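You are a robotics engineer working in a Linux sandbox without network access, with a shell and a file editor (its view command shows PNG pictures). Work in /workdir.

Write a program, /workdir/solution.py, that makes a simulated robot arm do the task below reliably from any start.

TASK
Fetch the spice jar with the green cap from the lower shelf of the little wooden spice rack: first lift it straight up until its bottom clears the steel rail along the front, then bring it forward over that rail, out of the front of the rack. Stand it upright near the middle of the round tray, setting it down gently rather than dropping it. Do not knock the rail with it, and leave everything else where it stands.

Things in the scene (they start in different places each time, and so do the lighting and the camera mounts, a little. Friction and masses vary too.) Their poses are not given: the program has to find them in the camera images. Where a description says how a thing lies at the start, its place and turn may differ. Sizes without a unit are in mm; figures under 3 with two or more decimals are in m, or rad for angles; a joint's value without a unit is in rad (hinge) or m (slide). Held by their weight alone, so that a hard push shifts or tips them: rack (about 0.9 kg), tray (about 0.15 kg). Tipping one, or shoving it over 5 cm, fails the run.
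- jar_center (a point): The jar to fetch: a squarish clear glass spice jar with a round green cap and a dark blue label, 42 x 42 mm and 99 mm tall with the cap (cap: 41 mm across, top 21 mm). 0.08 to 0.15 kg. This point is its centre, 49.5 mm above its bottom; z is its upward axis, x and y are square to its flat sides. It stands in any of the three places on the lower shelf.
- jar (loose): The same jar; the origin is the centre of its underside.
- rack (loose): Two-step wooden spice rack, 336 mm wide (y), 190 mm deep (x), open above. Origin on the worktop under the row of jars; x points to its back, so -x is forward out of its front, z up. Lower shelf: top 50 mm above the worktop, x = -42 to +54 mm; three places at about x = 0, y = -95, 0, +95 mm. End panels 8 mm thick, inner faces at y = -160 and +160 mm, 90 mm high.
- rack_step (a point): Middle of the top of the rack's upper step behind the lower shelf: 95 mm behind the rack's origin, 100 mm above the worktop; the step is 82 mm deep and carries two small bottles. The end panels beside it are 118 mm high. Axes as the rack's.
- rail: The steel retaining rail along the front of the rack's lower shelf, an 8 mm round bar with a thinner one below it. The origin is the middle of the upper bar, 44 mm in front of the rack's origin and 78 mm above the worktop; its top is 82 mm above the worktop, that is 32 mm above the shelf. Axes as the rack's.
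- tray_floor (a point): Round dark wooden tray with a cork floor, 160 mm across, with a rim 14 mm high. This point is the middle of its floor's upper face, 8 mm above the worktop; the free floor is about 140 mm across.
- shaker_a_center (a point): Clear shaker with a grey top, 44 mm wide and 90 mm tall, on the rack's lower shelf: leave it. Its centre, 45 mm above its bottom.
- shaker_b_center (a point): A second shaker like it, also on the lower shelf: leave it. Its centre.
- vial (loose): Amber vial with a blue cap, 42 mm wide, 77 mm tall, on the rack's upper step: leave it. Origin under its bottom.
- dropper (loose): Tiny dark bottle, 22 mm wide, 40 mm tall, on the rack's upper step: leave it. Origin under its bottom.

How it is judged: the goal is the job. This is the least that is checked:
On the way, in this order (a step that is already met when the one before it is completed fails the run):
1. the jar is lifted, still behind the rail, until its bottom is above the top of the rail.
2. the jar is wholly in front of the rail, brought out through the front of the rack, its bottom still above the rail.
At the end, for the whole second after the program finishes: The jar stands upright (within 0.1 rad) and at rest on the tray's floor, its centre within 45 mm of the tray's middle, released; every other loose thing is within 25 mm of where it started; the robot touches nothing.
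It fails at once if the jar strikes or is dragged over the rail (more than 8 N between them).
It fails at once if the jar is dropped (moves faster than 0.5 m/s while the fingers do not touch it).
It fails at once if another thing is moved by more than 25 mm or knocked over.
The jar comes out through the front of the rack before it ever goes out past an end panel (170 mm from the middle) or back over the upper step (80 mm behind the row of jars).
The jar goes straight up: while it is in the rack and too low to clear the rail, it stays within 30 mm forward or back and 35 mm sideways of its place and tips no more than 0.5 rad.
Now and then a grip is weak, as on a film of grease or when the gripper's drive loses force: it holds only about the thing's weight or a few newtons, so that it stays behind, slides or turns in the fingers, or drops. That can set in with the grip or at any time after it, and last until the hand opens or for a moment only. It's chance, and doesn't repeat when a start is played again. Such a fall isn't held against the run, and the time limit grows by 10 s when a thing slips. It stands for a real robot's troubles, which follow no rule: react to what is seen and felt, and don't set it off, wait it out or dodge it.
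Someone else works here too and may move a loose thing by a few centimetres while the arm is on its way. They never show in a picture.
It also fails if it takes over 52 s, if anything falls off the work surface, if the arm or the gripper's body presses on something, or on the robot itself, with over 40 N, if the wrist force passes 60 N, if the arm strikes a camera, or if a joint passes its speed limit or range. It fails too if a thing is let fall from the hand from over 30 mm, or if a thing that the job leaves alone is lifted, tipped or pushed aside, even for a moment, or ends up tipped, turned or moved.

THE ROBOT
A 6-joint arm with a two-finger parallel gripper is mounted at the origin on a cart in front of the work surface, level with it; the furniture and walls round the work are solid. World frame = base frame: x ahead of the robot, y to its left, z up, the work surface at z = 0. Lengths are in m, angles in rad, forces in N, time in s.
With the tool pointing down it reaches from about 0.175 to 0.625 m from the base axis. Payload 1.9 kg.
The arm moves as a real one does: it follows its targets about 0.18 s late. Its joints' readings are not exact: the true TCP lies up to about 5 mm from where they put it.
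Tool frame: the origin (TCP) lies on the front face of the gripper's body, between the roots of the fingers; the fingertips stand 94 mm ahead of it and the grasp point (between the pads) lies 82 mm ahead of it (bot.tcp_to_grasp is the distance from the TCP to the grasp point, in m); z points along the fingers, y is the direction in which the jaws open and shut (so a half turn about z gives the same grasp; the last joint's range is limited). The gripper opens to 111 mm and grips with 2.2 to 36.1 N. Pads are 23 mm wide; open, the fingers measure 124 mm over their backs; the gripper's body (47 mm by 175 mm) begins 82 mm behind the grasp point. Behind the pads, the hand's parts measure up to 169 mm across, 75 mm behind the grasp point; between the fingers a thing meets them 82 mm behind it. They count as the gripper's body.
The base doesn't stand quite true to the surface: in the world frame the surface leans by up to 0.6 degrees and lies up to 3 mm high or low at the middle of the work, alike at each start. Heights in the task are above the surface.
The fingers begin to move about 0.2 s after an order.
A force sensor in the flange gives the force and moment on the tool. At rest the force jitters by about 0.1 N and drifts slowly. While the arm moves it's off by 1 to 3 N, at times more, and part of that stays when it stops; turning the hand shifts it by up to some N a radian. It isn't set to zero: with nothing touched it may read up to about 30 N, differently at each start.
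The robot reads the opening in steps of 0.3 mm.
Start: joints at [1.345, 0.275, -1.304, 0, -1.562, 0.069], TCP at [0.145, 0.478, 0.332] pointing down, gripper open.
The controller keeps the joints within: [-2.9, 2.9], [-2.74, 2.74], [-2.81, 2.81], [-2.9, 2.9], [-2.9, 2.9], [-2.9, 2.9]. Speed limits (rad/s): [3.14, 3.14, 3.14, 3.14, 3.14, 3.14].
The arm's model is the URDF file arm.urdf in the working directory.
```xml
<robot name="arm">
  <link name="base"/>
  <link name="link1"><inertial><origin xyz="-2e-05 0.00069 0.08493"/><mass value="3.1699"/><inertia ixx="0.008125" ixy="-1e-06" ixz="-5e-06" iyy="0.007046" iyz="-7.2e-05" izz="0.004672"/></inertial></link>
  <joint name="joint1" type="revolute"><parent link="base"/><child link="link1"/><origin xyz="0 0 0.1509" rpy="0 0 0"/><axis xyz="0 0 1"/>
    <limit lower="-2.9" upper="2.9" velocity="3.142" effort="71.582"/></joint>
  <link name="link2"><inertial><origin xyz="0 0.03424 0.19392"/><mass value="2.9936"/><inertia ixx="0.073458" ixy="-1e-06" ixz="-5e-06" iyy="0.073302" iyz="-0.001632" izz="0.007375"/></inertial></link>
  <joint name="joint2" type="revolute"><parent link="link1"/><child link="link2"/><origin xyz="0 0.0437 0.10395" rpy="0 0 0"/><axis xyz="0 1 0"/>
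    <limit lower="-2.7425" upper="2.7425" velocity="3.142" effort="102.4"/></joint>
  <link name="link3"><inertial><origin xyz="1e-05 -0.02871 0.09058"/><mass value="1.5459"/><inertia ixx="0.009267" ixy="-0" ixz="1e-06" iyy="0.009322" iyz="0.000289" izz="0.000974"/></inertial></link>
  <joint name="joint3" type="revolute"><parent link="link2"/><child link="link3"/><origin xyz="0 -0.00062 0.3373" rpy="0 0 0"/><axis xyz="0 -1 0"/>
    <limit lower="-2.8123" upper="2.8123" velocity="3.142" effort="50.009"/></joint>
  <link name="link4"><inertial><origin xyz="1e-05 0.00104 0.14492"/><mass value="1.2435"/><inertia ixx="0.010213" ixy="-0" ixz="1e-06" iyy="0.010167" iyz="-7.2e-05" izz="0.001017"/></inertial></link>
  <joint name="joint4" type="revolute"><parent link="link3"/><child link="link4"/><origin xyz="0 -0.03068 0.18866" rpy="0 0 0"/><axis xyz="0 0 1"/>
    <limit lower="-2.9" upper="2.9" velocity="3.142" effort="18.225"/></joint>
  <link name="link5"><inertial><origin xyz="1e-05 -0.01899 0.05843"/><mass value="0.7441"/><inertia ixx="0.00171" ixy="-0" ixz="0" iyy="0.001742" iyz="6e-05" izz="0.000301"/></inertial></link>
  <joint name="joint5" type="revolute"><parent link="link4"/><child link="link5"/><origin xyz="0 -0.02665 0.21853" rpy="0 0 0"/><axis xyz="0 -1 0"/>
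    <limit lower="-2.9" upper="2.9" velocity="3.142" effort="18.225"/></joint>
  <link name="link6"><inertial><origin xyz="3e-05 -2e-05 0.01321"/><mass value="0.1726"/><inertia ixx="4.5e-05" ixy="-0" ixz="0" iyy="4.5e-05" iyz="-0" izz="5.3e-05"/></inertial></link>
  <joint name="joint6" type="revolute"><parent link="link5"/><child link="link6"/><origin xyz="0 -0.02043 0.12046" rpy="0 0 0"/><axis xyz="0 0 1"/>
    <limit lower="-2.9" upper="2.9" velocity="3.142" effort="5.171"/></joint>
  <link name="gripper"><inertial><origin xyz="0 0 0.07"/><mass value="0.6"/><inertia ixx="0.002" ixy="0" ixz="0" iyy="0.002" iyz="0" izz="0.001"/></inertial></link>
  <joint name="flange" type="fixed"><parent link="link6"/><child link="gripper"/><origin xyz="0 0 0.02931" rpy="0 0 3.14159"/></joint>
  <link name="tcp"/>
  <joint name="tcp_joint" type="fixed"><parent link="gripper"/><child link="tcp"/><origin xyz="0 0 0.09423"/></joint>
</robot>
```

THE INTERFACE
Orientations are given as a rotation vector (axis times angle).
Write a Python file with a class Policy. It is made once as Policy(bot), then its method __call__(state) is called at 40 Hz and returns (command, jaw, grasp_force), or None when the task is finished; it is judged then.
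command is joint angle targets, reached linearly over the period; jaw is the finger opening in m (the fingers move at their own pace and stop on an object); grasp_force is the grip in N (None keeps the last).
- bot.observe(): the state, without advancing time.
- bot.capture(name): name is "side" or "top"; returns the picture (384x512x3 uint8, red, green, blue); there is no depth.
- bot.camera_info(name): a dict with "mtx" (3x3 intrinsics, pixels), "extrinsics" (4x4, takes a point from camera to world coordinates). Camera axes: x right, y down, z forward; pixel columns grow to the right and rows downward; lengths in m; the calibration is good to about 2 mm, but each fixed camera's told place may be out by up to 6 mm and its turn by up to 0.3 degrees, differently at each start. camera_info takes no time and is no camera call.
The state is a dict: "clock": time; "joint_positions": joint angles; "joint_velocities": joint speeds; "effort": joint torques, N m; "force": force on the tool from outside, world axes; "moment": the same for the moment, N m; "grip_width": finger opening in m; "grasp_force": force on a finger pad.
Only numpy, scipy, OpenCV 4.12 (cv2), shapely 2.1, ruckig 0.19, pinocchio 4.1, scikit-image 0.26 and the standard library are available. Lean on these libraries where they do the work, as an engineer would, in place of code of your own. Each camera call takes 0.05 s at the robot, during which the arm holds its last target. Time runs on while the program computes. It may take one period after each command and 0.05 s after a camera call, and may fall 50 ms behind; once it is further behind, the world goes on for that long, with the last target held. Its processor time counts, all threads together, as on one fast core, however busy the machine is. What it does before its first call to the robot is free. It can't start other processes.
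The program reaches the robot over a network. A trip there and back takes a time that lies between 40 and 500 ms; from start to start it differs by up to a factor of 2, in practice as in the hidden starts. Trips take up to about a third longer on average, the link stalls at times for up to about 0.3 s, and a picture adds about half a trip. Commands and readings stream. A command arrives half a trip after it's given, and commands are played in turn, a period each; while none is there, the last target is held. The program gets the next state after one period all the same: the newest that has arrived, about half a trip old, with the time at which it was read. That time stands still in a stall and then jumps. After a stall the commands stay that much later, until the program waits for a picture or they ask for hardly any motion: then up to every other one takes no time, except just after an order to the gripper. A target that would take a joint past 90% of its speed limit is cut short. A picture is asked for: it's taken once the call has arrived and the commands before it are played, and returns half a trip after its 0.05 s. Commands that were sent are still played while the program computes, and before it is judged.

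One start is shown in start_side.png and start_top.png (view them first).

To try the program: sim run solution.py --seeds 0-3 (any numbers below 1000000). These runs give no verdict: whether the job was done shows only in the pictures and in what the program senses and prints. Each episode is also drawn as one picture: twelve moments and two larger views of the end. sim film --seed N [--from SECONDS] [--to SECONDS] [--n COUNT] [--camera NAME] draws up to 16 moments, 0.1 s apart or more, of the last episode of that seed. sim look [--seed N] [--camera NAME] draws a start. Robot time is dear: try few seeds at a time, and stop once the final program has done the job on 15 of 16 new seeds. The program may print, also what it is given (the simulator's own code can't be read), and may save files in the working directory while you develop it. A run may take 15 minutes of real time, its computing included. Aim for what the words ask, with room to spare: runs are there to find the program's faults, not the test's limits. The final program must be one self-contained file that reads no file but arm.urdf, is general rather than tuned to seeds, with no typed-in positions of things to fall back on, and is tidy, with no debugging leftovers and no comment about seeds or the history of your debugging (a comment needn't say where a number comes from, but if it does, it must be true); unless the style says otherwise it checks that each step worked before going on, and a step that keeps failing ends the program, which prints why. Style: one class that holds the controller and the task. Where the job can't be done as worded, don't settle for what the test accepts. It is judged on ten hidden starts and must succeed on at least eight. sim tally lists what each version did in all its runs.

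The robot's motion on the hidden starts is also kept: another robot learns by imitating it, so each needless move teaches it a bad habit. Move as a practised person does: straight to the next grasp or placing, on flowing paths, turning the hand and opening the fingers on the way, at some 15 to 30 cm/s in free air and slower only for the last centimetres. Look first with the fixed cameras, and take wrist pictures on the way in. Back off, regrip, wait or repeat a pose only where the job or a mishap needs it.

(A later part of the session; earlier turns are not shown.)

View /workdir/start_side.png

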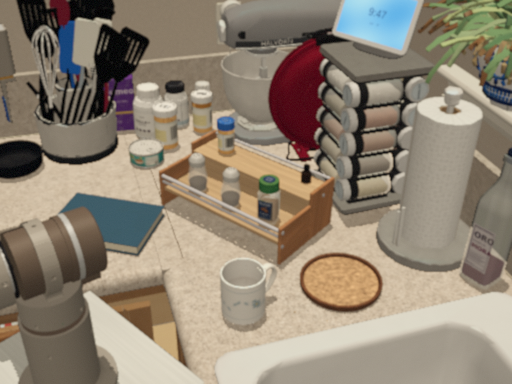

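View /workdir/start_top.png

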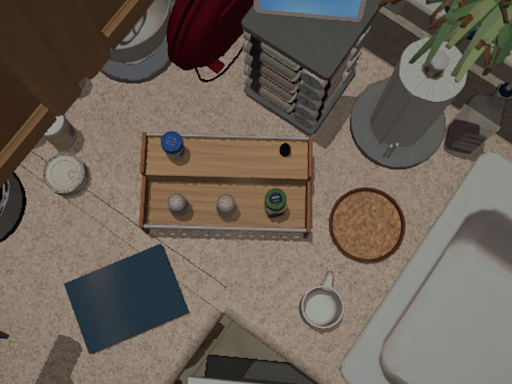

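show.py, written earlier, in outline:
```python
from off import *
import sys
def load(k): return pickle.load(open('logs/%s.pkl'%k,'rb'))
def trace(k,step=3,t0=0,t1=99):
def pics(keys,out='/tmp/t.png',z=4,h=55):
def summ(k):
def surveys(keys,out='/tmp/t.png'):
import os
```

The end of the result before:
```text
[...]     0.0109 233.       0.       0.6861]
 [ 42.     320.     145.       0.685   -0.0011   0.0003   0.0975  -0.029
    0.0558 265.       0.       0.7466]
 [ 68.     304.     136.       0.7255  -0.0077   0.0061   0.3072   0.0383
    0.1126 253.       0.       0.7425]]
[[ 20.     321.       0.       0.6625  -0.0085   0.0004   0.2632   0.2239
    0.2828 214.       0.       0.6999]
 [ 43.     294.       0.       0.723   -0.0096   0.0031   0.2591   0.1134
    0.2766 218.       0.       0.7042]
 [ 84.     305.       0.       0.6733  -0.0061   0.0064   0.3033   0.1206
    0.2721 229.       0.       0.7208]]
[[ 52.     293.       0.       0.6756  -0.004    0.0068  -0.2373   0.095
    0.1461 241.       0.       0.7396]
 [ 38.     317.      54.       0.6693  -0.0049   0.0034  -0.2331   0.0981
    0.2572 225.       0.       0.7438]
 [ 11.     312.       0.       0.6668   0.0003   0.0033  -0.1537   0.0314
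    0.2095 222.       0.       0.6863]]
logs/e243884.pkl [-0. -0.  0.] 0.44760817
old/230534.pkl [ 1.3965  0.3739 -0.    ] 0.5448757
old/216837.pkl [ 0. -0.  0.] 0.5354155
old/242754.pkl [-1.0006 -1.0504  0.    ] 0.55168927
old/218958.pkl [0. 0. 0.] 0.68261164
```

```bash
cd /workdir; python3 - <<'E'
from show import *
pc=load('c212461')['pics'];T=[]
for s in (71,42):
    d={'top':cv2.imread('looks/top_%d.png'%s)[:,:,::-1],'top_info':pc[0]['info']}
    p=Policy(Bot(d)); v=p._look('top'); print(p._green_spots(v)[-4:])
    T.append(np.hstack([d['top'][:,:,::-1],np.dstack([v.green*255,v.green*255,v.wood*255]).astype(np.uint8)]))
cv2.imwrite('/tmp/t.png',np.vstack(T))
E
cat solution.py
```

View /tmp/t.png

```text
[(array([ 53.5, 133.5]), np.int32(94)), (array([279.5, 190.5]), np.int32(231)), (array([208., 323.]), np.int32(182))]
[(array([236.5, 162. ]), np.int32(90)), (array([255.5, 216.5]), np.int32(320)), (array([194.5, 354.5]), np.int32(145))]
"""Fetch the green-capped spice jar from the rack and stand it on the tray.

The jar, the rack and the tray are found by colour and shape in the two fixed
cameras. The side camera is asked again above the jar, after the lift, above
the tray and after the release, to catch things that moved and grips that slid.
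"""
from collections import deque
from types import SimpleNamespace

import cv2
import numpy as np
import pinocchio as pin
import shapely
from ruckig import InputParameter, Ruckig, Trajectory
from scipy.optimize import minimize

DT = 0.025
LAG_STEPS = 7
WRIST_RANGE = 2.7
UP = np.array([0.0, 0.0, 1.0])

# Sizes of the things, in m. Rack figures are in the rack's frame.
JAR_WIDTH, JAR_HEIGHT = 0.042, 0.099
CAP_HEIGHT = 0.021
CAP_RADIUS, CAP_LABEL_RADIUS = 0.019, 0.0115  # of the part that looks green
CAP_CENTRE = JAR_HEIGHT - CAP_HEIGHT / 2
SHELF_Z, RAIL_X, RAIL_TOP = 0.050, -0.044, 0.082
RACK_FRONT, RACK_STEP, RACK_BACK = -0.052, 0.054, 0.138
RACK_INNER, RACK_SIDE = 0.160, 0.168
PLACES_Y, BOTTLES_X = (-0.095, 0.0, 0.095), 0.095
SHAKER_TOP, DROPPER_TOP, VIAL_TOP = 0.140, 0.140, 0.177
FRONT_PANEL_TOP, BACK_PANEL_TOP = 0.090, 0.118
TRAY_RADIUS, TRAY_RIM, TRAY_FLOOR = 0.080, 0.014, 0.008

# The worktop within reach, as a map with x along its columns.
MAP_ORIGIN, MAP_SIZE, MAP_CELL = np.array([0.10, -0.45]), (340, 460), 0.002

GRASP_HEIGHT = 0.057  # grasp point above the jar's bottom
HOVER = 0.075         # rise that takes the fingertips clear of the cap
CARRY_Z = 0.122       # jar's bottom while it is carried
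ARRIVE_Z = 0.053      # and as it arrives over the tray, with room for a slide
EXIT_X = -0.112       # jar's centre once it is out, in the rack's frame
TRAVEL_Z = 0.215      # grasp point while the empty hand passes over the rack
JAW_OPEN, JAW_NARROW, JAW_SHUT = 0.070, 0.062, 0.020
PRESS_DEPTH = 0.008   # how far past the expected height a landing is felt for
GRIP_FORCE = 20.0
FAST, CARRY, NEAR, TOUCH = 0.28, 0.23, 0.16, 0.018  # m/s
ATTEMPTS = 4


class Policy:
    """The task is a generator; each of its yields sends one command."""

    def __init__(self, bot):
        self.model = pin.buildModelFromUrdf("arm.urdf")
        self.data = self.model.createData()
        self.tcp = self.model.getFrameId("tcp")
        self.bot = bot
        self.state = bot.observe()
        self.q = np.array(self.state["joint_positions"])
        self.pos, self.rot = self._hand(self.q)
        self.home = self.pos
        self.jaw = self.state["grip_width"]
        self.trail = deque([self.pos], maxlen=LAG_STEPS + 1)
        self.forces = deque(maxlen=10)
        self.camera_shift = {"top": np.zeros(3), "side": np.zeros(3)}
        self.rack = self.tray = self.first_views = self.shakers_y = self.vial_y = None
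        self.hang = None  # how far the held jar's underside is below the grasp point
        self.steps = self._task()

    def __call__(self, state):
        self.state = state
        self.forces.append(state["force"][2])
        try:
            next(self.steps)
        except StopIteration:
            return None
        except RuntimeError as why:
            print("Stopped:", why)
            return None
        self.trail.append(self.pos)
        return self.q.copy(), self.jaw, GRIP_FORCE

    # ------------------------------------------------------------------ task

    def _task(self):
        jar = self._first_survey()
        for _ in range(ATTEMPTS):
            fetch = self._fetch if jar.upright else self._fetch_fallen
            if (yield from fetch(jar)):
                return
            yield from self._stand_back()
            jar = self._survey()
            if jar.upright and self._on_tray(jar.cap):
                return
        raise RuntimeError(f"the jar is not on the tray after {ATTEMPTS} attempts")

    def _fetch(self, jar):
        """Pick the standing jar, carry it to the tray and stand it there."""
        if not (yield from self._pick(jar)) or not (yield from self._carry(ARRIVE_Z)):
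            return False
        return (yield from self._place(self._slid(self._glance())))

    def _pick(self, jar):
        """Grip the standing jar and lift it straight up; regrip if the grip is weak."""
        yaw = self.rack[2] + self._wrap(jar.yaw - self.rack[2], np.pi / 2)
        grasp = jar.cap + (GRASP_HEIGHT - CAP_CENTRE) * UP
        yield from self._approach(grasp + HOVER * UP, yaw, JAW_OPEN)
        astride = False
        for attempt in range(ATTEMPTS):
            if not astride:
                side = self._glance()
                expected = grasp + (CAP_CENTRE - GRASP_HEIGHT) * UP
                cap = self._standing_cap(side, expected, 8 if attempt else 26)
                if cap is None:
                    return self._mishap("the jar no longer stands where it stood")
                if np.linalg.norm(cap - expected) > 0.007:
                    grasp = grasp + cap - expected
                    self.rack = self._fit_rack(side, self.rack)
                    yield from self._move([grasp + HOVER * UP], speed=NEAR)
            if not (yield from self._move([grasp], speed=NEAR, until=self._pressing(7.0))):
                self._relax()
                return self._mishap("the hand met something on the way down")
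            if not (yield from self._close(GRASP_HEIGHT)):
                return False
            firm = yield from self._lift(until=self._weak)
            slid = self._slid(self._glance())
            if firm and slid == 0 and not self._weak():
                return True
            self._mishap("the grip is weak: taking the jar again")
            if not (yield from self._wait(self._lost, 0.15)):
                yield from self._touch_down(grasp, slid)
            astride = not self._lost()
            self.jaw = JAW_OPEN
            if not astride:
                yield from self._move([grasp + HOVER * UP], speed=NEAR)
            yield from self._open(JAW_NARROW)
        raise RuntimeError("the jar keeps slipping in the grip")

    def _approach(self, hover, yaw, jaw):
        self.jaw = jaw
        over = np.r_[hover[:2], max(hover[2] + 0.04, TRAVEL_Z)]
        yield from self._move([over, hover], self._turn_to(yaw, np.pi, hover))

    def _lift(self, until):
        return (yield from self._move([np.r_[self.pos[:2], CARRY_Z + self.hang]], speed=NEAR, until=until))

    def _carry(self, height, turns=()):
        """Bring the lifted jar over the tray, ending with its underside at this height."""
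        above = np.r_[self.tray, height + self.hang]
        yield from self._move(self._route() + [above], turns, CARRY, until=self._lost)
        return not self._lost() or self._mishap("the jar fell on the way")

    def _route(self):
        """Corners of the way to the tray: out over the rail, then round the rack's end."""
        x, y = self._in_rack_frame(self.pos)
        end = np.sign(self._in_rack_frame(self.tray)[1])
        corners = []
        if x > RAIL_X and abs(y) < RACK_SIDE:
            corners.append((EXIT_X, y))
        if end * y < RACK_SIDE:
            corners.append((EXIT_X, end * (RACK_SIDE + 0.025)))
        corners = [self._from_rack_frame(*corner) for corner in corners] + [self.tray]
        return [np.r_[corner, self.pos[2]] for corner in corners]

    def _place(self, rise):
        """Stand the held jar in the middle of the tray, let go and check it."""
        if not (yield from self._set_down(self.tray, rise, JAR_WIDTH + 0.004)):
            return False
        clear = np.r_[self.pos[:2], TRAY_FLOOR + GRASP_HEIGHT + HOVER]
        yield from self._move([clear], self._turn_to(self._yaw(), np.pi, clear), NEAR)
        cap = self._standing_cap(self._glance(), np.r_[self.pos[:2], TRAY_FLOOR + CAP_CENTRE], 10)
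        if cap is None or not self._on_tray(cap):
            return self._mishap("the jar does not stand in the middle of the tray")
        return True

    def _set_down(self, spot, rise, opening):
        if not self._lost():
            yield from self._touch_down(np.r_[spot, TRAY_FLOOR + self.hang], rise)
        if self._lost():
            return self._mishap("the jar fell onto the tray")
        yield from self._open(opening)
        return True

    def _fetch_fallen(self, jar):
        """Lay the fallen jar on the tray, with its cap towards the hand that will right it."""
        grasp, shift = self._fallen_grasp(jar)
        yield from self._approach(grasp + 0.06 * UP, jar.yaw, JAW_NARROW)
        yield from self._touch_down(grasp + PRESS_DEPTH * UP, 0.015)
        if not (yield from self._close(self.pos[2] - jar.cap[2] + JAR_WIDTH / 2)):
            return False
        if not (yield from self._lift(until=self._lost)):
            return self._mishap("the jar slipped out on the lift")
        rack_side = -np.sign(self._in_rack_frame(self.tray)[1])
        heading = np.arctan2(self.tray[1], self.tray[0]) + 0.9 * rack_side
        yaw = heading + np.pi + self._yaw() - jar.yaw
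        if not (yield from self._carry(CARRY_Z, self._turn_to(yaw, 2 * np.pi, self.tray))):
            return False
        self._glance()
        heading = self._direction(heading)
        if not (yield from self._set_down(self.tray - shift * heading[:2], 0.012, JAW_NARROW)):
            return False
        return (yield from self._right(heading))

    def _right(self, heading):
        """Retake the lying jar with the hand slanted by 45 degrees; half a roll stands it up."""
        middle = np.r_[self.tray, TRAY_FLOOR + JAR_WIDTH / 2 + 0.005]
        yield from self._move([middle], [np.pi / 4 * np.cross(heading, UP)], NEAR)
        if not (yield from self._close(JAR_HEIGHT / 2)):
            return False
        above = np.r_[self.tray, 0.125]
        roll = -np.sign(self.q[5]) * np.pi * self.rot[:, 2]
        yield from self._move([above], speed=NEAR, until=self._lost)
        yield from self._move([above], [roll], until=self._lost)
        return (yield from self._place(0.004))

    def _fallen_grasp(self, jar):
        """A grasp point along the lying jar that keeps the hand off the rack and its things.

        Returns it with its distance from the jar's middle towards the cap.
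        """
        obstacles = self._rack_obstacles()
        axis = self._direction(jar.yaw)
        across = np.cross(UP, axis)
        fingers, body = (0.012, JAW_NARROW / 2 + 0.007, -0.012), (0.024, 0.088, 0.075)
        options = []
        for shift in np.linspace(-0.035, 0.035, 15):
            grasp = jar.cap + (shift + JAR_HEIGHT / 2 - CAP_CENTRE) * axis + 0.003 * UP
            room = 0.012
            for along, wide, underside in (fingers, body):
                part = shapely.Polygon([self._in_rack_frame(grasp + i * along * axis + j * wide * across)
                                        for i, j in ((1, 1), (1, -1), (-1, -1), (-1, 1))])
                room = min([room] + [part.distance(shape) for shape, top in obstacles
                                     if top > grasp[2] + underside])
            if room > 0:
                options.append((room - 0.2 * abs(shift), shift, grasp))
        if not options:
            raise RuntimeError("the fallen jar lies too near the rack for the hand to take it")
        _, shift, grasp = max(options, key=lambda option: option[0])
        return grasp, shift

    def _stand_back(self):
        """Rise and draw the arm out of both cameras' way."""
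        self.jaw = JAW_OPEN
        aside = self.home * [0.65, 0.65, 1]
        yield from self._move([np.r_[self.pos[:2], aside[2]], aside], self._turn_to(0, np.pi, aside))

    def _on_tray(self, cap):
        return np.linalg.norm(cap[:2] - self.tray) < 0.03

    def _mishap(self, what):
        print(f"{self.state['clock']:.1f} s: {what}")
        return False

    # ------------------------------------------------------------------ hand

    def _lost(self):
        return self.state["grip_width"] < JAR_WIDTH - 0.012

    def _weak(self):
        return self.state["grasp_force"] < 0.85 * GRIP_FORCE

    def _pressing(self, threshold):
        """A test for an upward force beyond what the wrist has read of late."""
        level = np.median(self.forces) + threshold
        return lambda: self.state["force"][2] > level

    def _wait(self, done, seconds):
        deadline = self.state["clock"] + seconds
        while not done() and self.state["clock"] < deadline:
            yield
        return done()

    def _close(self, hang):
        self.jaw, self.hang = JAW_SHUT, hang
        closed = yield from self._wait(lambda: self.state["grip_width"] < JAR_WIDTH + 0.012, 2.0)
        yield from self._wait(lambda: not self._weak() or self._lost(), 0.4)
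        if not closed or self._lost():
            yield from self._open(JAW_NARROW)
            return self._mishap("the fingers did not close on the jar")
        return True

    def _open(self, width):
        self.jaw = JAW_OPEN
        if not (yield from self._wait(lambda: self.state["grip_width"] > width, 3.0)):
            raise RuntimeError("the gripper does not open")

    def _touch_down(self, goal, rise):
        """Go down until the wrist feels a landing, creeping the last stretch.

        It is due at goal, or up to rise above it (None if that is not known).
        A change in the grip may mean a slide, so the creeping then starts at once.
        """
        margin = 0.05 if rise is None else 0.004 + 1.25 * rise
        start = np.r_[goal[:2], min(goal[2] + margin, self.pos[2])]
        halfway = np.r_[goal[:2], (start[2] + self.pos[2]) / 2]
        grip, bumped = self.state["grasp_force"], self._pressing(6.0)
        yield from self._move([halfway, start], speed=NEAR, until=lambda: (
            bumped() or self._lost() or abs(self.state["grasp_force"] - grip) > 3.0))
        landed = self._pressing(2.5)
        deadline = self.state["clock"] + 6.0
        while not (landed() or self._lost()) and self.state["clock"] < deadline:
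            lead = self._height() - self.pos[2]
            if self.pos[2] > goal[2] - PRESS_DEPTH:
                if lead < 0.007:
                    self._aim(self.pos - TOUCH * DT * UP, self.rot)
            elif lead < 0.003:
                break
            yield
        self._relax()

    def _height(self):
        return self._hand(self.state["joint_positions"])[0][2]

    def _relax(self):
        """Stop pressing down: aim at the height that the hand has reached."""
        self._aim(np.r_[self.pos[:2], self._height() - 0.0005], self.rot)

    # ------------------------------------------------------------------- arm

    def _hand(self, q):
        """Grasp point and orientation of the hand."""
        pin.framesForwardKinematics(self.model, self.data, np.asarray(q))
        tcp = self.data.oMf[self.tcp]
        return tcp.translation + self.bot.tcp_to_grasp * tcp.rotation[:, 2], tcp.rotation.copy()
< truncated lines 328-388 >
...= self.rot
        for time in np.linspace(0, timing.duration, int(timing.duration / DT) + 2)[1:]:
            if until():
                return False
            done = timing.at_time(time)[0][0] / length
            rot = start
            for turn in turns:
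                rot = pin.exp3(done * turn) @ rot
            self._aim(np.array([np.interp(done * arc[-1], arc, axis) for axis in path.T]), rot)
            yield
        return True

    # ----------------------------------------------------------------- scene

    def _first_survey(self):
        """Find everything, and shift both cameras to agree on the jar on its shelf."""
        views = self._look("top"), self._look("side")
        cap = self._find_cap(*views)
        pixels = [self._match_cap(view, cap, UP, 8)[0] for view in views]
        cap = self._triangulate(views, pixels, SHELF_Z + CAP_CENTRE)[0]
        for view, pixel in zip(views, pixels):
            ray = self._ray(view, pixel)
            self.camera_shift[view.name] = cap - view.eye - ray * (ray @ (cap - view.eye))
            self._calibrate(view)
        self.tray = self._find_tray(views[0])
        if self.tray is None:
            raise RuntimeError("the tray is not in sight")
        self.rack = self._find_rack(views[0])
        self.shakers_y = sorted(PLACES_Y, key=lambda y: abs(y - self._in_rack_frame(cap)[1]))[1:]
        self.vial_y = self._find_vial(views[0])
        self.first_views = views
        return SimpleNamespace(upright=True, cap=cap, yaw=self._jar_yaw(views[0], cap))

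    def _survey(self):
        """Find the jar after a mishap, standing or lying."""
        views = self._look("top"), self._look("side")
        self._follow_tray(views[0])
        self.rack = self._fit_rack(views[0], self.rack)
        cap = self._find_cap(*views)
        if self._match_cap(views[0], cap, UP, 4)[1] > 0.45:
            cap = self._triangulate(views, [self._match_cap(view, cap, UP, 4)[0] for view in views])[0]
            return SimpleNamespace(upright=True, cap=cap, yaw=self._jar_yaw(views[0], cap))
        return self._lying_jar(views, cap)

    def _lying_jar(self, views, cap):
        """The cap's shape gives the jar's axis; its body is where the pictures have changed."""
        changes = []
        for view, first in zip(views, self.first_views):
            ratio = np.log((view.rgb + 10) / (first.rgb + 10))
            ratio -= np.median(ratio[::4, ::4], axis=(0, 1))
            shade = cv2.blur(ratio.mean(axis=2), (7, 7))
            changes.append(np.clip(np.abs(ratio - shade[..., None]).sum(axis=2) / 0.12, 0, 1))
        options = []
        for yaw in np.linspace(-np.pi, np.pi, 36, endpoint=False):
            axis = self._direction(yaw)
            pixels, scores = zip(*(self._match_cap(view, cap, axis, 3) for view in views))
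            ring = JAR_WIDTH / 2 * self._ring(axis)
            body = cap + np.r_[ring - CAP_HEIGHT * axis, ring - CAP_CENTRE * axis]
            changed = 0.0
            for view, change in zip(views, changes):
                mask = np.zeros(change.shape, np.uint8)
                self._fill(mask, self._project(view, body), 1)
                changed += cv2.mean(change, mask)[0]
            options.append((sum(scores) + 0.5 * changed, sum(scores), yaw, pixels))
        _, score, yaw, pixels = max(options, key=lambda option: option[0])
        if score < 0.8:
            raise RuntimeError("the jar neither stands nor lies flat in plain sight")
        return SimpleNamespace(upright=False, cap=self._triangulate(views, pixels)[0], yaw=yaw)

    def _glance(self):
        """A side picture, which the arm hides least of; it keeps track of the tray too."""
        side = self._look("side")
        self._follow_tray(side)
        return side

    def _follow_tray(self, view):
        seen = self._find_tray(view)
        if seen is not None and 0.008 < np.linalg.norm(seen - self.tray) < 0.1:
            self.tray = seen

    def _standing_cap(self, side, expected, reach):
        """Centre of the upright cap near the expected place and at its height, if seen."""
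        pixel, score = self._match_cap(side, expected, UP, reach)
        ray = self._ray(side, pixel)
        return side.eye + ray * (expected[2] - side.eye[2]) / ray[2] if score > 0.22 else None

    def _slid(self, side):
        """How far the jar has slid down in the fingers; None if its cap is not seen.

        A picture is taken as the last command is played, when the arm still trails it.
        """
        expected = self.trail[0] + (CAP_CENTRE - self.hang) * UP
        pixel, score = self._match_cap(side, expected - 0.025 * UP, UP, 20)
        if score < 0.16:
            return None
        ray = self._ray(side, pixel)
        depth = (expected - side.eye)[:2] @ ray[:2] / (ray[:2] @ ray[:2])
        slid = expected[2] - side.eye[2] - depth * ray[2]
        return slid if slid > 0.009 else 0.0

    def _in_rack_frame(self, point):
        return pin.exp3(-self.rack[2] * UP)[:2, :2] @ (point[:2] - self.rack[:2])

    def _from_rack_frame(self, x, y):
        return pin.exp3(self.rack[2] * UP)[:2, :2] @ [x, y] + self.rack[:2]

    def _rack_obstacles(self):
        """Outlines, in the rack's frame, and heights of the rack's parts and the things on it."""
        walls = shapely.box(RAIL_X, -RACK_INNER - 0.004, RACK_BACK, RACK_INNER + 0.004).exterior
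        return [(walls.buffer(0.005), FRONT_PANEL_TOP),
                (shapely.box(RACK_STEP, -RACK_SIDE, RACK_BACK, RACK_SIDE), BACK_PANEL_TOP),
                (shapely.box(BOTTLES_X - 0.02, -RACK_INNER, RACK_BACK, RACK_INNER), DROPPER_TOP),
                (shapely.Point(BOTTLES_X, self.vial_y).buffer(0.035), VIAL_TOP),
                *((shapely.Point(0, y).buffer(0.03), SHAKER_TOP) for y in self.shakers_y)]

    def _find_vial(self, top):
        """The vial's place along the upper step: where the step looks bluest."""
        ys = np.linspace(-RACK_INNER, RACK_INNER, 65)
        line = np.array([[*self._from_rack_frame(BOTTLES_X, y), VIAL_TOP] for y in ys])
        blue = cv2.blur(top.rgb[..., 2] - top.rgb[..., 0], (15, 15))
        pixels = self._project(top, line).astype(np.float32)[None]
        return ys[cv2.remap(blue, pixels, None, cv2.INTER_LINEAR).argmax()]

    def _find_tray(self, view):
        """Middle of the tray's outline in the map of wood-coloured things, if seen."""
        half = round(TRAY_RADIUS / MAP_CELL) + 6
        edge = MAP_CELL * np.hypot(*np.mgrid[-half:half + 1, -half:half + 1]) - TRAY_RADIUS
        inside, outside = np.abs(edge + 0.006) < 0.006, np.abs(edge - 0.006) < 0.006
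        template = (inside / inside.sum() - outside / outside.sum()).astype(np.float32)
        score = cv2.matchTemplate(self._map(view, view.wood, TRAY_RIM / 2), template, cv2.TM_CCORR)
        _, best, _, at = cv2.minMaxLoc(score)
        return MAP_ORIGIN + MAP_CELL * (np.array(at) + half) if best > 0.35 else None

    def _find_rack(self, top):
        """The rack's x, y and yaw, starting from the wooden rectangle of its size."""
        wood = top.wood.copy()
        self._fill(wood, self._project(top, self._ring(UP) * (TRAY_RADIUS + 0.006)
                                       + np.r_[self.tray, TRAY_RIM / 2]), 0)
        wood = (self._map(top, wood, RAIL_TOP) > 0.5).astype(np.uint8)
        wood = cv2.morphologyEx(wood, cv2.MORPH_OPEN, np.ones((5, 5)))
        for contour in cv2.findContours(wood, cv2.RETR_EXTERNAL, cv2.CHAIN_APPROX_SIMPLE)[0]:
            centre, size, angle = cv2.minAreaRect(contour)
            error = MAP_CELL * np.sort(size) - [RACK_BACK - RACK_FRONT, 2 * RACK_SIDE]
            if np.abs(error).max() < 0.05:
                yaw = self._wrap(np.radians(angle + 90 * (size[0] > size[1])), np.pi)
                origin = MAP_ORIGIN + MAP_CELL * np.array(centre)
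                origin -= (RACK_FRONT + RACK_BACK) / 2 * self._direction(yaw)[:2]
                return self._fit_rack(top, np.r_[origin, yaw])
        raise RuntimeError("the rack is not in sight")

    def _fit_rack(self, view, guess):
        """Move the outline of the shelf, the step and the end panels onto the wood."""
        inner = (-RACK_INNER, RACK_INNER)
        boxes = [((RAIL_X + 0.006, RACK_STEP), inner, (SHELF_Z - 0.008, SHELF_Z)),
                 ((RACK_STEP, RACK_BACK - 0.008), inner, (SHELF_Z, 0.100))]
        for panel in ((-RACK_SIDE, -RACK_INNER), (RACK_INNER, RACK_SIDE)):
            boxes += [((RACK_FRONT, RACK_STEP), panel, (0, FRONT_PANEL_TOP)),
                      ((RACK_STEP, RACK_BACK), panel, (0, BACK_PANEL_TOP))]
        corners = np.array([[(x, y, z) for x in xs for y in ys for z in zs] for xs, ys, zs in boxes])
        evidence = view.wood - 0.4

        def cost(rack):
            mask = np.zeros(evidence.shape, np.uint8)
            for box in self._project(view, corners @ pin.exp3(rack[2] * UP).T + [*rack[:2], 0]):
                self._fill(mask, box, 1)
            return -cv2.mean(evidence, mask)[0] * cv2.countNonZero(mask)

        simplex = guess + np.vstack([np.zeros(3), np.diag([0.015, 0.015, 0.06])])
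        options = dict(initial_simplex=simplex, xatol=2e-3, fatol=20, maxfev=90)
        return minimize(cost, guess, method="Nelder-Mead", options=options).x

    def _find_cap(self, top, side):
        """Rough centre of the cap: the largest green spot on which both cameras agree."""
        found = []
        side_spots = self._green_spots(side)
        for a, area_a in self._green_spots(top):
            for b, area_b in side_spots:
                cap, miss = self._triangulate((top, side), (a, b))
                if miss < 0.015 and -0.01 < cap[2] < 0.18 and np.hypot(*cap[:2]) < 0.7:
                    found.append((area_a * area_b, cap))
        if not found:
            raise RuntimeError("the jar's green cap is not in sight of both cameras")
        return max(found, key=lambda candidate: candidate[0])[1]

    @staticmethod
    def _green_spots(view):
        """Middle and area of each green patch of about the cap's size."""
        mask = cv2.morphologyEx((view.green > 0.5).astype(np.uint8), cv2.MORPH_OPEN, np.ones((2, 2)))
        boxes = cv2.connectedComponentsWithStats(mask)[2][1:]
        return [(box[:2] + box[2:4] / 2 - 1, box[4]) for box in boxes if 40 < box[4] < 600]

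    def _match_cap(self, view, cap, axis, reach):
        """Pixel of the cap's centre within reach pixels of where it is expected, and a score."""
        zoom, half = 3, 18
        ring, lid = self._ring(axis), CAP_HEIGHT / 2 * axis
        parts = [(np.r_[CAP_RADIUS * ring + lid, CAP_RADIUS * ring - lid], 1)]
        if axis @ (view.eye - cap) > 0:
            parts.append((CAP_LABEL_RADIUS * ring + lid, 0))
        else:
            parts.append((np.r_[0.018 * ring - lid, 0.021 * ring - 3 * lid], 0))
        pixel = self._project(view, cap)
        size = (2 * half + 1) * zoom
        shape = np.zeros((size, size), np.float32)
        for points, value in parts:
            self._fill(shape, zoom * (self._project(view, cap + points) - pixel) + size // 2, value)
        template = shape - cv2.blur(shape, (9 * zoom, 9 * zoom))
        patch = cv2.getRectSubPix(view.green, (2 * (half + reach) + 1,) * 2, tuple(pixel))
        score = cv2.matchTemplate(cv2.resize(patch, None, fx=zoom, fy=zoom), template, cv2.TM_CCORR)
        _, best, _, at = cv2.minMaxLoc(score)
        return pixel + np.array(at) / zoom - reach, best / (template * shape).sum()

    def _jar_yaw(self, top, cap):
        """The lines of print on the lid run along the jar's flat sides."""
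        lid = cap + CAP_HEIGHT / 2 * UP
        cell, half = 0.0005, 28
        red = self._map(top, top.rgb[..., 0], lid[2], lid[:2] - half * cell, (2 * half + 1,) * 2, cell)
        dy, dx = np.gradient(cv2.GaussianBlur(red, (0, 0), 1.2))
        label = cell * np.hypot(*np.mgrid[-half:half + 1, -half:half + 1]) < 0.009
        return float(np.angle(((dx + 1j * dy)[label] ** 2).sum())) / 2

    # --------------------------------------------------------------- cameras

    def _look(self, name):
        """A picture with maps of how wood-coloured and how green it is beside the worktop."""
        rgb = cv2.GaussianBlur(self.bot.capture(name).astype(np.float32), (0, 0), 0.5)
        self.state = self.bot.observe()
        haze = 0.7 * np.percentile(rgb[::4, ::4], 0.5, axis=(0, 1)).astype(np.float32)
        r, g, b = cv2.split(cv2.log(np.maximum(rgb - haze, 0) + 6))
        rows, cols = r.shape
        middle = np.s_[rows // 4::4, cols // 4:-cols // 4:4]
        over_red, over_blue = (ratio - np.median(ratio[middle]) for ratio in (g - r, g - b))
        lit = np.clip((g - np.log(18)) / 0.4, 0, 1).astype(np.float32)
        view = SimpleNamespace(
            name=name, rgb=rgb,
            wood=np.clip((over_blue - over_red / 2 - 0.04) / 0.18, 0, 1),
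            green=lit * np.clip((np.minimum(over_red, over_blue) - 0.03) / 0.11, 0, 1))
        self._calibrate(view)
        return view

    def _calibrate(self, view):
        info = self.bot.camera_info(view.name)
        pose = np.array(info["extrinsics"])
        pose[:3, 3] += self.camera_shift[view.name]
        view.eye, view.matrix = pose[:3, 3], info["mtx"] @ np.linalg.inv(pose)[:3]

    @staticmethod
    def _project(view, points):
        pixels = points @ view.matrix[:, :3].T + view.matrix[:, 3]
        return pixels[..., :2] / pixels[..., 2:]

    @staticmethod
    def _ray(view, pixel):
        ray = np.linalg.solve(view.matrix[:, :3], [*pixel, 1.0])
        return ray / np.linalg.norm(ray)

    def _triangulate(self, views, pixels, z=None):
        """The point nearest to the pixels' rays, at height z if given, and its miss."""
        rows = [pin.skew(self._ray(view, pixel)) for view, pixel in zip(views, pixels)]
        a, b = np.vstack(rows), np.concatenate([row @ view.eye for row, view in zip(rows, views)])
        if z is None:
            point = np.linalg.lstsq(a, b, rcond=None)[0]
        else:
            point = np.r_[np.linalg.lstsq(a[:, :2], b - z * a[:, 2], rcond=None)[0], z]
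        return point, np.linalg.norm(a @ point - b)

    @staticmethod
    def _map(view, image, z, origin=MAP_ORIGIN, size=MAP_SIZE, cell=MAP_CELL):
        """Resample an image onto the level plane at height z."""
        grid = np.array([[cell, 0, origin[0]], [0, cell, origin[1]], [0, 0, z], [0, 0, 1]])
        return cv2.warpPerspective(image, view.matrix @ grid, size,
                                   flags=cv2.INTER_LINEAR | cv2.WARP_INVERSE_MAP)

    @staticmethod
    def _ring(axis):
        """Points on the unit circle round an axis."""
        angles = np.linspace(0, 2 * np.pi, 32, endpoint=False)
        return np.c_[np.cos(angles), np.sin(angles)] @ np.linalg.svd(axis[None])[2][1:]

    @staticmethod
    def _fill(canvas, pixels, value):
        hull = cv2.convexHull(np.round(16 * pixels).astype(np.int32))
        cv2.fillConvexPoly(canvas, hull, value, shift=4)
```

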